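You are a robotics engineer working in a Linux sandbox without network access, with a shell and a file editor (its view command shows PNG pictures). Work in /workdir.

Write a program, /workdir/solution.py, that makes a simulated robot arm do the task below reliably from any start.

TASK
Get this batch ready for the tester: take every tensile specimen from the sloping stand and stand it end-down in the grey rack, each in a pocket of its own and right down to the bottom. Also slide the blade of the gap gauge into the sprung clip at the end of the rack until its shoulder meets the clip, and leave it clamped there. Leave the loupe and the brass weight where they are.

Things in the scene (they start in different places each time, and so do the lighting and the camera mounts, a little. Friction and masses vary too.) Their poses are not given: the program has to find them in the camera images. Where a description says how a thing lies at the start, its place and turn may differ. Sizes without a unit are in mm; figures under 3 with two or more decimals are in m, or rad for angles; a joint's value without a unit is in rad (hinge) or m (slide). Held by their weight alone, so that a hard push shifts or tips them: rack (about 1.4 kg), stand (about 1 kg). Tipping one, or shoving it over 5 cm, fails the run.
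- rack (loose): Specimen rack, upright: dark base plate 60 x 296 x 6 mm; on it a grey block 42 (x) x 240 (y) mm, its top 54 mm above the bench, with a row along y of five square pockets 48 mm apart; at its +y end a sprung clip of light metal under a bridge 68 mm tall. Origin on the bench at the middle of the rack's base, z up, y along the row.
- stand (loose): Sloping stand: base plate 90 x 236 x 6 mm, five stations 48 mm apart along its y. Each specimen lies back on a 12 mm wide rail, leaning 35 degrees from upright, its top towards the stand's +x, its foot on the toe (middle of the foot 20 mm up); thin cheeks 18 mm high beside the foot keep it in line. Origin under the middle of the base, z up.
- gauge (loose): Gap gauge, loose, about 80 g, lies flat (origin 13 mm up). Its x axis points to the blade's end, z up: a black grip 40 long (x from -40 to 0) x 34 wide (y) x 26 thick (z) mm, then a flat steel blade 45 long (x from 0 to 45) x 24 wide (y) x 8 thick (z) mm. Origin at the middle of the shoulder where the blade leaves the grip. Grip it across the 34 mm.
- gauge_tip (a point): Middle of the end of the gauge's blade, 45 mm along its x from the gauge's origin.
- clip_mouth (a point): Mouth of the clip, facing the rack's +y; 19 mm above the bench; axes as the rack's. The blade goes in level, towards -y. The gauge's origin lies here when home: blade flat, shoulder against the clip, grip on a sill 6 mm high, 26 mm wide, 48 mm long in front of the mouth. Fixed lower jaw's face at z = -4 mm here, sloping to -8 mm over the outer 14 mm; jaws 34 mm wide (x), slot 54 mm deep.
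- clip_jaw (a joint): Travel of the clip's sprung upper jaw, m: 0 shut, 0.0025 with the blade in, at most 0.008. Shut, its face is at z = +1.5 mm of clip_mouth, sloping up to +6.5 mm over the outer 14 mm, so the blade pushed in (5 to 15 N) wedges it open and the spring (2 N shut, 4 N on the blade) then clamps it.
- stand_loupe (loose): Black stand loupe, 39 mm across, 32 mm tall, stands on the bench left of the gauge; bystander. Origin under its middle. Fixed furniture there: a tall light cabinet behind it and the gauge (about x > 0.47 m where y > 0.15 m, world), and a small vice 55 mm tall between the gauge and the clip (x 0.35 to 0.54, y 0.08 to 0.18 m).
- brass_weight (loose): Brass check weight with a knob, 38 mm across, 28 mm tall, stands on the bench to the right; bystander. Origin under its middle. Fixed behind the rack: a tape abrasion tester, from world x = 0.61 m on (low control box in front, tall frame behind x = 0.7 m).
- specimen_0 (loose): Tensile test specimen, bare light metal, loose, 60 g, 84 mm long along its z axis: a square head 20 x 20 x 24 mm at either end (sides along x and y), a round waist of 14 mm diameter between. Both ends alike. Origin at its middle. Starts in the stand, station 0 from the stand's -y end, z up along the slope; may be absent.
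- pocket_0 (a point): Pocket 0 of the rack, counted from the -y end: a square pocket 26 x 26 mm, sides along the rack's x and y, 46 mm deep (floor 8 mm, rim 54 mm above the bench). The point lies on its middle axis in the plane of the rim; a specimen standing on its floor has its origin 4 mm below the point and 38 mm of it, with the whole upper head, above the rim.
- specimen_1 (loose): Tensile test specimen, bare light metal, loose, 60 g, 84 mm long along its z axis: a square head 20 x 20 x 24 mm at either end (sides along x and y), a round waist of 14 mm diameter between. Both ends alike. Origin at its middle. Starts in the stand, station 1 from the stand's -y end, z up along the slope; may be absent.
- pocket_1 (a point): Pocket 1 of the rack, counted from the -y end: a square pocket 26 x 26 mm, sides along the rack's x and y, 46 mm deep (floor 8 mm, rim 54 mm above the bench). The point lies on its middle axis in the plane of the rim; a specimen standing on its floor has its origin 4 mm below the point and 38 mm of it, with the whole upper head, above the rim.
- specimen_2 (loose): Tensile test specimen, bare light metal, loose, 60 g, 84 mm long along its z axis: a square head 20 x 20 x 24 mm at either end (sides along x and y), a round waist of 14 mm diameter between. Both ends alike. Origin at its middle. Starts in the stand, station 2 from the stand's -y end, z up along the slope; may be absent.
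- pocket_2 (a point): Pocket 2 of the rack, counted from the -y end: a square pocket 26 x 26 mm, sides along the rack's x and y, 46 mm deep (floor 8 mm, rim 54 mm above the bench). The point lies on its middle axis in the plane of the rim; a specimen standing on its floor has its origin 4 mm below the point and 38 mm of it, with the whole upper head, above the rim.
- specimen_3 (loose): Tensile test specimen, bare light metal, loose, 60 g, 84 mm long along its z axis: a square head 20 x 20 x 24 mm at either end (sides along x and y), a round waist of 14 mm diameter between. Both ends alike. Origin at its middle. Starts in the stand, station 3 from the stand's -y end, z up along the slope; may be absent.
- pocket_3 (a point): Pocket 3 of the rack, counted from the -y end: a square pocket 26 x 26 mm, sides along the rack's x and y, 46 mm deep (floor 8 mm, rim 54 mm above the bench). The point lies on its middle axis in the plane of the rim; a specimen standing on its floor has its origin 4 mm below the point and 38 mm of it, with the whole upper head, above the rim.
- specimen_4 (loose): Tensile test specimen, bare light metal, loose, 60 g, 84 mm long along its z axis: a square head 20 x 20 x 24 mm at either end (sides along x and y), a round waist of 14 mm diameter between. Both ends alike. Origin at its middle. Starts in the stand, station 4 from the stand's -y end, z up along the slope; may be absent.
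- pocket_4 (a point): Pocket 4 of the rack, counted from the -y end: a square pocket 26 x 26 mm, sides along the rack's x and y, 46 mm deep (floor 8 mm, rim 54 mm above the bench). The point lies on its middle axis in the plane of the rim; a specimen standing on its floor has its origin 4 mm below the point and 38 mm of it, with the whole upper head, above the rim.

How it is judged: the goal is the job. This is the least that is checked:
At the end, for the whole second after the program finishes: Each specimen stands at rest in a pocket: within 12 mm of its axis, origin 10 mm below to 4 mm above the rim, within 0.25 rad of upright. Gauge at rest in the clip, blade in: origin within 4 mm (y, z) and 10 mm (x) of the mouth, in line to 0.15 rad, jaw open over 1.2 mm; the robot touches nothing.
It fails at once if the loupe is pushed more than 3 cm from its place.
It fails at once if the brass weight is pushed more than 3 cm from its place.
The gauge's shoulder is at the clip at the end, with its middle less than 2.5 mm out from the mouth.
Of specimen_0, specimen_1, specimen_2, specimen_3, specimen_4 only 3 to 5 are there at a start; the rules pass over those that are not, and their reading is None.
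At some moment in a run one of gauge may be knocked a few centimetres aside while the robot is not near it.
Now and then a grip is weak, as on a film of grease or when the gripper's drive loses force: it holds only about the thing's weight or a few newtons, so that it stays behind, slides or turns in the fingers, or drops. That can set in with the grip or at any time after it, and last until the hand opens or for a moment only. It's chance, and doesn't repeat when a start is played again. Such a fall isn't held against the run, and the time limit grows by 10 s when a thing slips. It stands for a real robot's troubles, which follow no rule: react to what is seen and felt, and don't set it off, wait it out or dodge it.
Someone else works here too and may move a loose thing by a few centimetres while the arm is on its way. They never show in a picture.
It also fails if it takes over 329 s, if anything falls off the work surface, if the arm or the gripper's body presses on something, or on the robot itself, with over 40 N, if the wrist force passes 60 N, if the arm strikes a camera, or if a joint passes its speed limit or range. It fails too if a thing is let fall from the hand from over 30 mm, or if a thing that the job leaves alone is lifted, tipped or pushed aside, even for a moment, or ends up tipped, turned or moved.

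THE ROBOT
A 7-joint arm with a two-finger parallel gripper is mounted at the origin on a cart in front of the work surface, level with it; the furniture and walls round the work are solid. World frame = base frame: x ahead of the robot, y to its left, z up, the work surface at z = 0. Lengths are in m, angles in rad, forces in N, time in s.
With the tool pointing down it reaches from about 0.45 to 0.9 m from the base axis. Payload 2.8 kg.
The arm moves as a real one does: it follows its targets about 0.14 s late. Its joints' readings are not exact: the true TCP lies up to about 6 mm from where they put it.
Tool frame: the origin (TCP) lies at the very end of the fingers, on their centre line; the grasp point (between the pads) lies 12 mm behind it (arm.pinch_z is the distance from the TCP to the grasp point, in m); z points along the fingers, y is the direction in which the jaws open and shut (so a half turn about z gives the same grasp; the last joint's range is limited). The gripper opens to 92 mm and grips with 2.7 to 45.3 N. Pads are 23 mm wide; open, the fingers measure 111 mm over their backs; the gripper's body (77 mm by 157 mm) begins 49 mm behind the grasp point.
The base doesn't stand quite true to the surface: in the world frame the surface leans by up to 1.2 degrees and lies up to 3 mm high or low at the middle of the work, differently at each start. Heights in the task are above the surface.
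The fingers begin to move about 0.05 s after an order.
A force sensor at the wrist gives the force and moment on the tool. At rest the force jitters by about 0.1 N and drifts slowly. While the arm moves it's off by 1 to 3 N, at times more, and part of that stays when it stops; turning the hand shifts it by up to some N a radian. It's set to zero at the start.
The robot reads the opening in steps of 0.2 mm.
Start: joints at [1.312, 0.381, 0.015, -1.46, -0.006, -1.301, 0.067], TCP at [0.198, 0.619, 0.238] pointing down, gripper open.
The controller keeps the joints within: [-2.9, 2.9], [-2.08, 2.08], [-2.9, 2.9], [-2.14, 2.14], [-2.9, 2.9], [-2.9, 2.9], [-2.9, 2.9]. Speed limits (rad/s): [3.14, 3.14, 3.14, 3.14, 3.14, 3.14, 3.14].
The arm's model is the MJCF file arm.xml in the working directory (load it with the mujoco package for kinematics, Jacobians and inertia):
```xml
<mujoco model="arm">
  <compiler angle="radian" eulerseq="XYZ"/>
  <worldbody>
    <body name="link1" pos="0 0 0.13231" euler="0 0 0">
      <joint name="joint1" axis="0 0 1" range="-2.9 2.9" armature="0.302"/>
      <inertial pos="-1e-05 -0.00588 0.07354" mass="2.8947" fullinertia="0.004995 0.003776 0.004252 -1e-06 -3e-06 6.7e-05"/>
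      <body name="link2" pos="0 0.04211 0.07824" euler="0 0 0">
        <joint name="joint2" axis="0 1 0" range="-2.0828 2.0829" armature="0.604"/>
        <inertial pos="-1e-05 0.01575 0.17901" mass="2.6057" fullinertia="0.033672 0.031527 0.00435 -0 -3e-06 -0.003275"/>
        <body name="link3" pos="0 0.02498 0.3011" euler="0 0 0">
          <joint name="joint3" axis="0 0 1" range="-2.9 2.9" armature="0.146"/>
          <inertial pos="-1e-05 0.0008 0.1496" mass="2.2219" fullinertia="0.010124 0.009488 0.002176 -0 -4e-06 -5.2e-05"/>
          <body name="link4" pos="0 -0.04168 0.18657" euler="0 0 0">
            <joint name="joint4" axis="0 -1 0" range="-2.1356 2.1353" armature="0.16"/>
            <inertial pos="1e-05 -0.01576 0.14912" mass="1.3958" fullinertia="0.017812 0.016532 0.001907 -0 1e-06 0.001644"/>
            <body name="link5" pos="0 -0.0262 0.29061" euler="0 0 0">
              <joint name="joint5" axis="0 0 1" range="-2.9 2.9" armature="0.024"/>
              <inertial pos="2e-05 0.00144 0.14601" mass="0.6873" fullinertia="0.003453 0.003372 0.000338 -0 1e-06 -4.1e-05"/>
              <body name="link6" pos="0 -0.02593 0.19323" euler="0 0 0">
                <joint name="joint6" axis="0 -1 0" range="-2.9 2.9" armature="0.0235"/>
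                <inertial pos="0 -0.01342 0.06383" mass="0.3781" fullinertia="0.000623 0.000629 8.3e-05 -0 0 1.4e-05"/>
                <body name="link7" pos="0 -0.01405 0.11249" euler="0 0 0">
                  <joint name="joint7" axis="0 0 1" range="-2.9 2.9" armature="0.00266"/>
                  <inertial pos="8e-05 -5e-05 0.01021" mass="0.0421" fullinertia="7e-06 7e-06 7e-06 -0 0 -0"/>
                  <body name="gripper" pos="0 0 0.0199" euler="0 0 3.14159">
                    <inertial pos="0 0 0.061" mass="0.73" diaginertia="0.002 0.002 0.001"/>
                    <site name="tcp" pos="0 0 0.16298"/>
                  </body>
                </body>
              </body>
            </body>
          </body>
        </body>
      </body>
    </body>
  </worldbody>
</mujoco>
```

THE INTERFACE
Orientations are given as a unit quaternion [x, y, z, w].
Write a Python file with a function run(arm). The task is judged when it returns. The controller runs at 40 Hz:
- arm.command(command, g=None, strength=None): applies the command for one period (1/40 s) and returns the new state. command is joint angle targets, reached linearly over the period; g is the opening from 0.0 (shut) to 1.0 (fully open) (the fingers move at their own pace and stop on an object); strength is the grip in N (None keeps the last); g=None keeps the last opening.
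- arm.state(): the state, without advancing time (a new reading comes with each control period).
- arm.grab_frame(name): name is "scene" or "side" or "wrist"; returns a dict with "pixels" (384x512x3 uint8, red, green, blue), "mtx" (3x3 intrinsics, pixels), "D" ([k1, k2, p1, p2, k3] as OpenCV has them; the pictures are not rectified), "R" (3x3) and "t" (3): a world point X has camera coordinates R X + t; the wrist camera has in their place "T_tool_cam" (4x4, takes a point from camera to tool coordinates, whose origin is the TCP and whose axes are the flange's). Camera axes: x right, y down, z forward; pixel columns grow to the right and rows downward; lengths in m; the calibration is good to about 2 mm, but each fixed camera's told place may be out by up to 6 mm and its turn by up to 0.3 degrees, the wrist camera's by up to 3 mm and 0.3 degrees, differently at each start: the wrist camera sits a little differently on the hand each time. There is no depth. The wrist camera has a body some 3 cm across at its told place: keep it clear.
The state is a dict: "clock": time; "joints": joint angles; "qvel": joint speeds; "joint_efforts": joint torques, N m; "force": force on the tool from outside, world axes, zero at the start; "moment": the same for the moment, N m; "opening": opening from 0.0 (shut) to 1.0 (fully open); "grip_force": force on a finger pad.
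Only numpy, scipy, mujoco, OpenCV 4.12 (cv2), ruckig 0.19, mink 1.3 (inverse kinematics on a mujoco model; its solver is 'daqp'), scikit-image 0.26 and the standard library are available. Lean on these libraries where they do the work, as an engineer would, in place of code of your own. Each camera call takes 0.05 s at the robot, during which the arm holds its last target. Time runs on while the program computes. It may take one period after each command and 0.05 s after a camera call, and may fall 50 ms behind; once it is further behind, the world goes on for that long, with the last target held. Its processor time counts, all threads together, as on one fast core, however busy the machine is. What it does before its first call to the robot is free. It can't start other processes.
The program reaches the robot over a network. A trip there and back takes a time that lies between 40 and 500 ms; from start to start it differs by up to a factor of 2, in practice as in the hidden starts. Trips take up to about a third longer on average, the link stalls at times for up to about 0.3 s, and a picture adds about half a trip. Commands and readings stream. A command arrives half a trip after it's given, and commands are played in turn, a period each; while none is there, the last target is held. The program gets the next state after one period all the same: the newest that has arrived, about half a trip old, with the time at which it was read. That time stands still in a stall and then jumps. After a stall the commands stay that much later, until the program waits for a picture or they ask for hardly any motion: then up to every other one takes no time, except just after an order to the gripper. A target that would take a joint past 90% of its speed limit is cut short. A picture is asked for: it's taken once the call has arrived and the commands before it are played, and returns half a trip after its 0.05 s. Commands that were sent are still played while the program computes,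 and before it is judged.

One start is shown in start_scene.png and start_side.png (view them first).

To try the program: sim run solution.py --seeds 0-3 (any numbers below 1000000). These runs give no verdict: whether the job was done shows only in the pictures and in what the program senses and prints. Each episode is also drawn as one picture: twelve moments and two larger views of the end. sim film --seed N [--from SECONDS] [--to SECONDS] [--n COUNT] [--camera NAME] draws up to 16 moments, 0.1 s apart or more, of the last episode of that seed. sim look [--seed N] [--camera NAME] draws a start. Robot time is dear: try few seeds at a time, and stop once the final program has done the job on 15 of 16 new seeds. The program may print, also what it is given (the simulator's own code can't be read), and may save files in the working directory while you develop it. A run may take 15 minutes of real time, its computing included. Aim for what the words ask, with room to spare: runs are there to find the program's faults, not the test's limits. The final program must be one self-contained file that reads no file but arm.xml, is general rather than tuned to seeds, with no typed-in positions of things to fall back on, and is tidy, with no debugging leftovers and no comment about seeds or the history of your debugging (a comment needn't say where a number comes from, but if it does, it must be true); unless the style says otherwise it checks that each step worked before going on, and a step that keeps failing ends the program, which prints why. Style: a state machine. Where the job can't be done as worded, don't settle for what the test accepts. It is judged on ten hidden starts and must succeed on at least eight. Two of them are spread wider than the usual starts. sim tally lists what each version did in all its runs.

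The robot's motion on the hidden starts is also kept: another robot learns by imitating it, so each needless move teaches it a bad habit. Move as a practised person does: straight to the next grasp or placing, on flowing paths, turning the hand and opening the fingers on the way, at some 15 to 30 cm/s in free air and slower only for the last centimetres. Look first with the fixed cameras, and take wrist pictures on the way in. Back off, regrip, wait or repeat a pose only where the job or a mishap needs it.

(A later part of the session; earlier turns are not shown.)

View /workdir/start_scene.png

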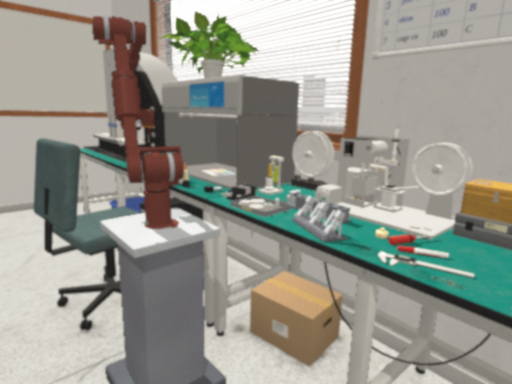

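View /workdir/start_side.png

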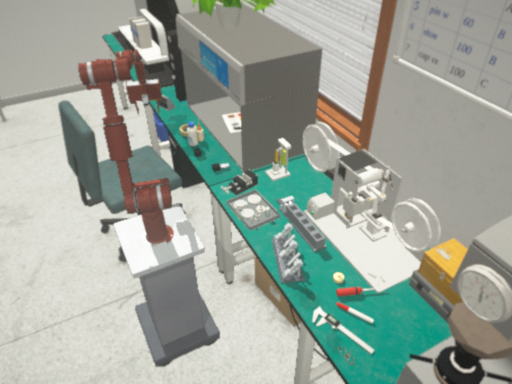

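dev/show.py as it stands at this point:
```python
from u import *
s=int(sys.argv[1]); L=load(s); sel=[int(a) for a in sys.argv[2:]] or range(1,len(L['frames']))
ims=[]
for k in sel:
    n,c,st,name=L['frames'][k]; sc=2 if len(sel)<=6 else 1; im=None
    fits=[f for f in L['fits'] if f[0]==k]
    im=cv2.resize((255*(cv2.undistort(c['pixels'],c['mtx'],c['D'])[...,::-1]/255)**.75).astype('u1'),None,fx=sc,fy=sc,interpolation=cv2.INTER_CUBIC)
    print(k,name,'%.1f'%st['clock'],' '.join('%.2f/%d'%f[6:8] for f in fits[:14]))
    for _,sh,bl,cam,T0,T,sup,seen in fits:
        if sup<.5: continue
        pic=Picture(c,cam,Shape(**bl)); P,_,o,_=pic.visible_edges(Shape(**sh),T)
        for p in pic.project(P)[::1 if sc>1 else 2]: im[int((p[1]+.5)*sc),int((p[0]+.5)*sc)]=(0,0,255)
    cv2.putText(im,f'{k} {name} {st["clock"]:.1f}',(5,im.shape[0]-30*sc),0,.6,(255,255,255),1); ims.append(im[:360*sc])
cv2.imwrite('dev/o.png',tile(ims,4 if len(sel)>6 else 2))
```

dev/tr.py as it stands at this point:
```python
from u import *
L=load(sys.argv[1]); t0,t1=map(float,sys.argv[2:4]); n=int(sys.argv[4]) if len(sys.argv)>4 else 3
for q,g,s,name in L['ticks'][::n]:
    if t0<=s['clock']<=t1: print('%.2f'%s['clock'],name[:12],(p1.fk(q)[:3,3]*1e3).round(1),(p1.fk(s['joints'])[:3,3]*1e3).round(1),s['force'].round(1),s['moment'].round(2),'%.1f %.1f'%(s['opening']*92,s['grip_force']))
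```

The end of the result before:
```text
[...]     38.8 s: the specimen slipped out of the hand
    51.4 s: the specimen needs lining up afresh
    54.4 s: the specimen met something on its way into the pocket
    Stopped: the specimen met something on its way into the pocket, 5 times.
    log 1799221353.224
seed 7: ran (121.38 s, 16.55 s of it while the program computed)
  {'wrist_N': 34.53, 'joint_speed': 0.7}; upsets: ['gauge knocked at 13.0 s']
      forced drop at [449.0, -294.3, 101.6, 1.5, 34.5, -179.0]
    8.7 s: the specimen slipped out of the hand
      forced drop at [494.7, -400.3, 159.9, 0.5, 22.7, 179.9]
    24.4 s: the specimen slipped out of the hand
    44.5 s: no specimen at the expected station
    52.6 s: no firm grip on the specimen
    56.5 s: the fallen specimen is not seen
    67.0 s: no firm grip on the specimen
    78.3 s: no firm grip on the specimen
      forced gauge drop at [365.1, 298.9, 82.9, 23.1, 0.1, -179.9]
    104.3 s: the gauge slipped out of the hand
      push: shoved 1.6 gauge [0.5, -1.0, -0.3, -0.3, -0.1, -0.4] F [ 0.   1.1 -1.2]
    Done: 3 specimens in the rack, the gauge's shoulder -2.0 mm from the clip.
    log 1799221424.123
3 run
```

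```bash
cd /workdir && cp dev/d/s4.pkl dev/d/s814.pkl; cp dev/d/s6.pkl dev/d/s816.pkl; cp dev/d/s7.pkl dev/d/s817.pkl; python dev/show.py 816 | cut -c1-150; cp dev/o.png dev/o2.png; python dev/show.py 814 2 3 4 5 6 7 10 11 12 17 18 19 20 21 22 23 24 25 26 27| cut -c1-150; python dev/tr.py 816 19.5 22.3 3
```

View /workdir/dev/o2.png

View /workdir/dev/o.png

```text
1 approach_stand 5.4 0.79/689 0.71/2583 0.71/2583 0.74/212 0.07/196 0.79/171 0.83/148 0.85/143
2 seek_specimen 10.4 0.83/1731 0.82/1731 0.44/90 0.44/90 0.42/90 0.52/91 0.52/91 0.21/89 0.21/90 0.20/89 0.24/90 0.24/90 0.50/89 0.50/89
3 approach_stray 14.4 0.93/362
4 aim_specimen 20.1 0.64/580 0.61/579 0.64/585 0.63/579 0.58/621 0.83/527 0.82/526 0.84/567 0.77/568 0.71/586 0.65/577 0.67/584 0.68/582 0.63/591
5 aim_specimen 22.9 0.69/574 0.64/581 0.71/575 0.59/580 0.70/575 0.64/580 0.74/597 0.74/596 0.75/599 0.75/598 0.72/605 0.75/601 0.73/586 0.71/627
6 aim_specimen 25.4 0.69/573 0.68/573 0.38/427 0.65/576 0.70/573 0.74/556 0.74/563 0.72/561 0.72/558 0.71/557 0.71/557 0.73/556 0.65/569 0.69/580
7 aim_specimen 28.2 0.72/576 0.71/576 0.29/379 0.72/575 0.72/575 0.80/533 0.80/530 0.67/563 0.66/562 0.66/565 0.66/565 0.63/560 0.67/568 0.58/578
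8 approach_stand 34.8 0.77/2497 0.77/2497 0.77/183 0.77/195 0.83/168
9 aim_specimen 38.8 
10 seek_specimen 40.2 0.77/1722 0.77/1722 0.19/89 0.21/89 0.40/89 0.19/90 0.42/90 0.33/89 0.38/89 0.33/89 0.17/89 0.17/89 1.00/89 1.00/89
11 approach_stray 44.9 0.88/322
12 aim_specimen 51.4 0.49/586 0.56/535 0.53/519 0.57/536 0.54/536 0.34/811 0.41/822 0.49/865 0.55/892 0.40/725 0.38/731 0.37/782 0.45/801 0.48/805
13 aim_specimen 53.0 0.58/520 0.57/521 0.52/545 0.58/521 0.49/545 0.47/866 0.54/874 0.49/937 0.80/946 0.80/947 0.47/826 0.43/830 0.44/830 0.62/853
14 aim_specimen 55.5 0.58/522 0.53/587 0.52/525 0.50/555 0.48/527 0.48/875 0.48/870 0.68/889 0.66/886 0.83/946 0.56/948 0.66/803 0.59/809 0.67/837
2 seek_specimen 10.8 0.85/1732 0.85/1732 0.10/90 0.53/90 0.14/90 0.61/91 0.08/90 0.50/90 0.50/90 0.50/90 0.41/90 0.38/90 0.50/90 0.50/90
3 approach_stray 13.9 0.88/365
4 aim_specimen 19.9 0.66/525 0.59/550 0.61/537 0.65/522 0.50/515 0.55/569 0.54/570 0.56/544 0.56/545 0.81/527 0.81/525 0.83/528 0.57/520 0.57/519
5 aim_specimen 22.5 0.66/550 0.69/551 0.67/550 0.62/537 0.66/526 0.59/710 0.77/544 0.78/545 0.85/533 0.86/533 0.85/533 0.85/550 0.72/529 0.73/530
6 aim_specimen 24.9 0.67/551 0.67/570 0.66/550 0.67/568 0.62/526 0.58/711 0.73/574 0.75/548 0.85/537 0.86/539 0.85/540 0.84/540 0.75/531 0.74/532
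7 aim_specimen 27.3 0.67/551 0.71/551 0.69/550 0.69/569 0.62/523 0.58/715 0.77/547 0.76/548 0.83/534 0.86/531 0.85/535 0.84/537 0.73/539 0.80/503
10 seek_specimen 39.2 0.85/1715 0.51/1713 0.40/89 0.40/89 0.40/89 0.54/90 0.32/89 0.18/89 0.18/89 0.46/89 0.24/90 0.32/89 0.59/89 0.57/89
11 approach_stray 44.7 0.88/345
12 aim_specimen 50.3 0.68/507 0.67/510 0.67/511 0.68/508 0.51/507 0.82/801 0.82/801 0.82/801 0.82/801 0.79/802 0.72/817 0.71/819 0.64/794 0.64/805
17 approach_gauge 74.1 0.99/376 1.00/376
18 seek_gauge 80.0 0.40/200 0.37/221 0.38/200 0.39/198 0.38/291 0.49/295 0.45/318 0.36/305 0.51/314 0.29/318 0.38/318 0.29/277 0.40/347 0.43/320
19 seek_gauge 82.1 0.27/381 0.29/341 0.54/249 0.30/329 0.56/261 0.58/253 0.54/274 0.37/327 0.26/198 0.55/262 0.49/247 0.28/354 0.71/146 0.33/348
20 seek_gauge 85.1 0.38/279 0.38/284 0.39/272 0.44/309 0.42/283 0.42/295 0.44/314 0.50/341 0.31/310 0.41/287 0.32/278 0.48/343 0.52/317 0.45/255
21 seek_gauge 87.8 0.42/289 0.42/275 0.43/285 0.47/309 0.48/330 0.43/302 0.42/297 0.36/274 0.35/277 0.27/263 0.36/284 0.53/297 0.40/315 0.48/345
22 seek_gauge 91.1 0.41/280 0.46/291 0.41/241 0.47/227 0.25/282 0.40/264 0.83/289 0.78/300 0.84/289 0.39/181 0.32/292 0.39/242 0.48/257 0.47/257
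23 approach_gauge 95.1 0.87/634 0.87/634 0.73/359 0.34/349
24 approach_gauge 97.8 0.88/599 0.87/594 0.80/309 0.65/312
25 approach_gauge 100.3 0.83/669 0.83/668 0.70/310 0.73/311
26 approach_gauge 103.0 0.89/600 0.89/600 0.72/300 0.77/306
27 approach_gauge 105.7 0.94/500 0.94/500 0.74/287 0.58/295
19.52 lift_specime [ 559.6 -245.6  149.6] [ 548.9 -243.5  173.8] [-2.6 -4.4 -3.2] [-0.72 -0.07  0.19] 20.0 9.6
19.59 lift_specime [ 559.5 -245.6  147.9] [ 552.9 -245.5  170.6] [-1.8 -4.  -2. ] [-0.73 -0.09  0.17] 20.0 9.6
19.66 lift_specime [ 559.5 -245.6  147.5] [ 555.2 -246.8  166.5] [-2.2 -2.8 -2.5] [-0.72 -0.09  0.18] 20.0 9.6
19.73 aim_specimen [ 559.5 -245.6  147.5] [ 556.7 -247.3  161.5] [-1.9 -3.8 -2.8] [-0.73 -0.09  0.2 ] 20.0 9.6
19.79 aim_specimen [ 559.5 -245.6  147.5] [ 557.5 -247.3  157.7] [-1.7 -4.  -3.9] [-0.73 -0.09  0.16] 20.0 9.6
19.87 aim_specimen [ 559.5 -245.6  147.5] [ 557.8 -247.5  153.3] [-1.5 -3.2 -4.3] [-0.73 -0.09  0.19] 20.0 9.6
20.44 insert_speci [ 559.5 -245.7  147.4] [ 559.5 -245.6  147.5] [-2.5 -3.2 -3.1] [-0.71 -0.1   0.19] 20.0 9.6
20.51 insert_speci [ 559.5 -245.9  147.3] [ 559.6 -245.5  147.5] [-2.7 -3.3 -3.3] [-0.72 -0.11  0.19] 20.0 9.6
20.59 insert_speci [ 559.4 -246.6  146.6] [ 559.6 -245.5  147.5] [-2.5 -3.2 -3.1] [-0.72 -0.1   0.19] 20.0 9.6
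20.65 insert_speci [ 559.3 -248.1  145.2] [ 559.6 -245.5  147.5] [-2.6 -3.4 -3.3] [-0.72 -0.09  0.19] 20.0 9.6
20.74 insert_speci [ 559.  -250.3  143.1] [ 559.7 -245.6  147.3] [-2.4 -3.4 -3.2] [-0.72 -0.09  0.19] 20.0 9.6
20.82 insert_speci [ 558.8 -252.6  140.6] [ 559.9 -245.8  146.8] [-2.8 -3.8 -3.1] [-0.71 -0.09  0.2 ] 20.0 9.6
20.88 insert_speci [ 558.6 -254.3  137.9] [ 560.3 -246.2  145.9] [-2.5 -3.4 -3. ] [-0.72 -0.1   0.19] 20.0 9.6
20.97 insert_speci [ 558.4 -255.2  135.1] [ 560.5 -247.2  144.2] [-2.9 -2.6 -2.7] [-0.71 -0.1   0.19] 20.0 9.6
21.04 insert_speci [ 558.3 -255.6  132.2] [ 560.6 -248.6  142.1] [-2.6 -3.9 -3.3] [-0.7  -0.1   0.17] 20.0 9.6
21.10 insert_speci [ 558.3 -255.6  129.2] [ 560.4 -250.   140. ] [-1.9 -3.7 -2.9] [-0.72 -0.11  0.18] 20.0 9.6
21.19 insert_speci [ 558.2 -255.6  126.2] [ 559.5 -252.7  136.6] [-2.4 -3.5 -3.7] [-0.72 -0.09  0.18] 20.0 9.6
21.25 insert_speci [ 558.1 -255.6  123.3] [ 558.7 -254.5  134.6] [-2.2 -2.5 -3.6] [-0.72 -0.09  0.18] 20.0 9.6
21.33 insert_speci [ 558.1 -255.7  120.9] [ 557.4 -256.9  131.4] [-2.6 -3.3 -3.5] [-0.73 -0.09  0.19] 20.0 9.6
21.40 insert_speci [ 558.1 -255.7  119.3] [ 557.6 -256.9  128.8] [-1.6 -3.1 -2.8] [-0.68 -0.11  0.12] 20.0 9.6
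21.48 insert_speci [ 558.  -255.7  118.6] [ 557.7 -256.4  125.5] [-2.3 -2.9 -3.1] [-0.72 -0.09  0.18] 20.0 9.6
21.56 insert_speci [ 558.  -255.7  118.4] [ 557.7 -256.3  123.7] [-3.1 -3.6  2.6] [ 0.23 -0.05  0.28] 20.0 35.0
21.64 insert_speci [ 558.  -255.7  118.4] [ 557.5 -256.6  123.7] [-2.5 -3.2  3.2] [ 0.29 -0.09  0.2 ] 20.0 35.0
21.72 insert_speci [ 558.  -255.7  118.4] [ 557.6 -256.6  123.7] [-4.2 -3.8  6.4] [0.74 0.09 0.47] 20.0 35.0
21.77 insert_speci [ 558.  -255.7  119. ] [ 557.6 -256.6  123.7] [-4.7 -3.5  6.8] [0.86 0.13 0.52] 20.0 35.0
21.86 insert_speci [ 558.1 -255.7  120.9] [ 557.8 -256.6  123.7] [-3.9 -3.1  6.5] [0.83 0.04 0.41] 20.0 35.0
21.93 insert_speci [ 558.2 -255.6  125.1] [ 557.8 -256.6  123.7] [-3.9 -3.   6.5] [0.83 0.06 0.43] 20.0 35.0
21.99 insert_speci [ 558.3 -255.6  131.1] [ 557.8 -256.6  123.7] [-3.9 -3.2  6.3] [0.82 0.07 0.43] 20.0 35.0
22.08 insert_speci [ 558.4 -255.6  137.4] [ 557.7 -256.6  123.7] [-3.4 -3.4  5.6] [0.7  0.   0.34] 20.0 35.0
22.16 insert_speci [ 558.5 -255.5  142.4] [ 557.8 -256.7  123.8] [-2.9 -2.4  2.1] [ 0.3  -0.09  0.22] 20.0 35.0
22.23 insert_speci [ 558.6 -255.5  145.2] [ 558.1 -256.8  124.7] [-2.4 -2.1 -3.5] [-0.68 -0.09  0.15] 20.0 35.0
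```

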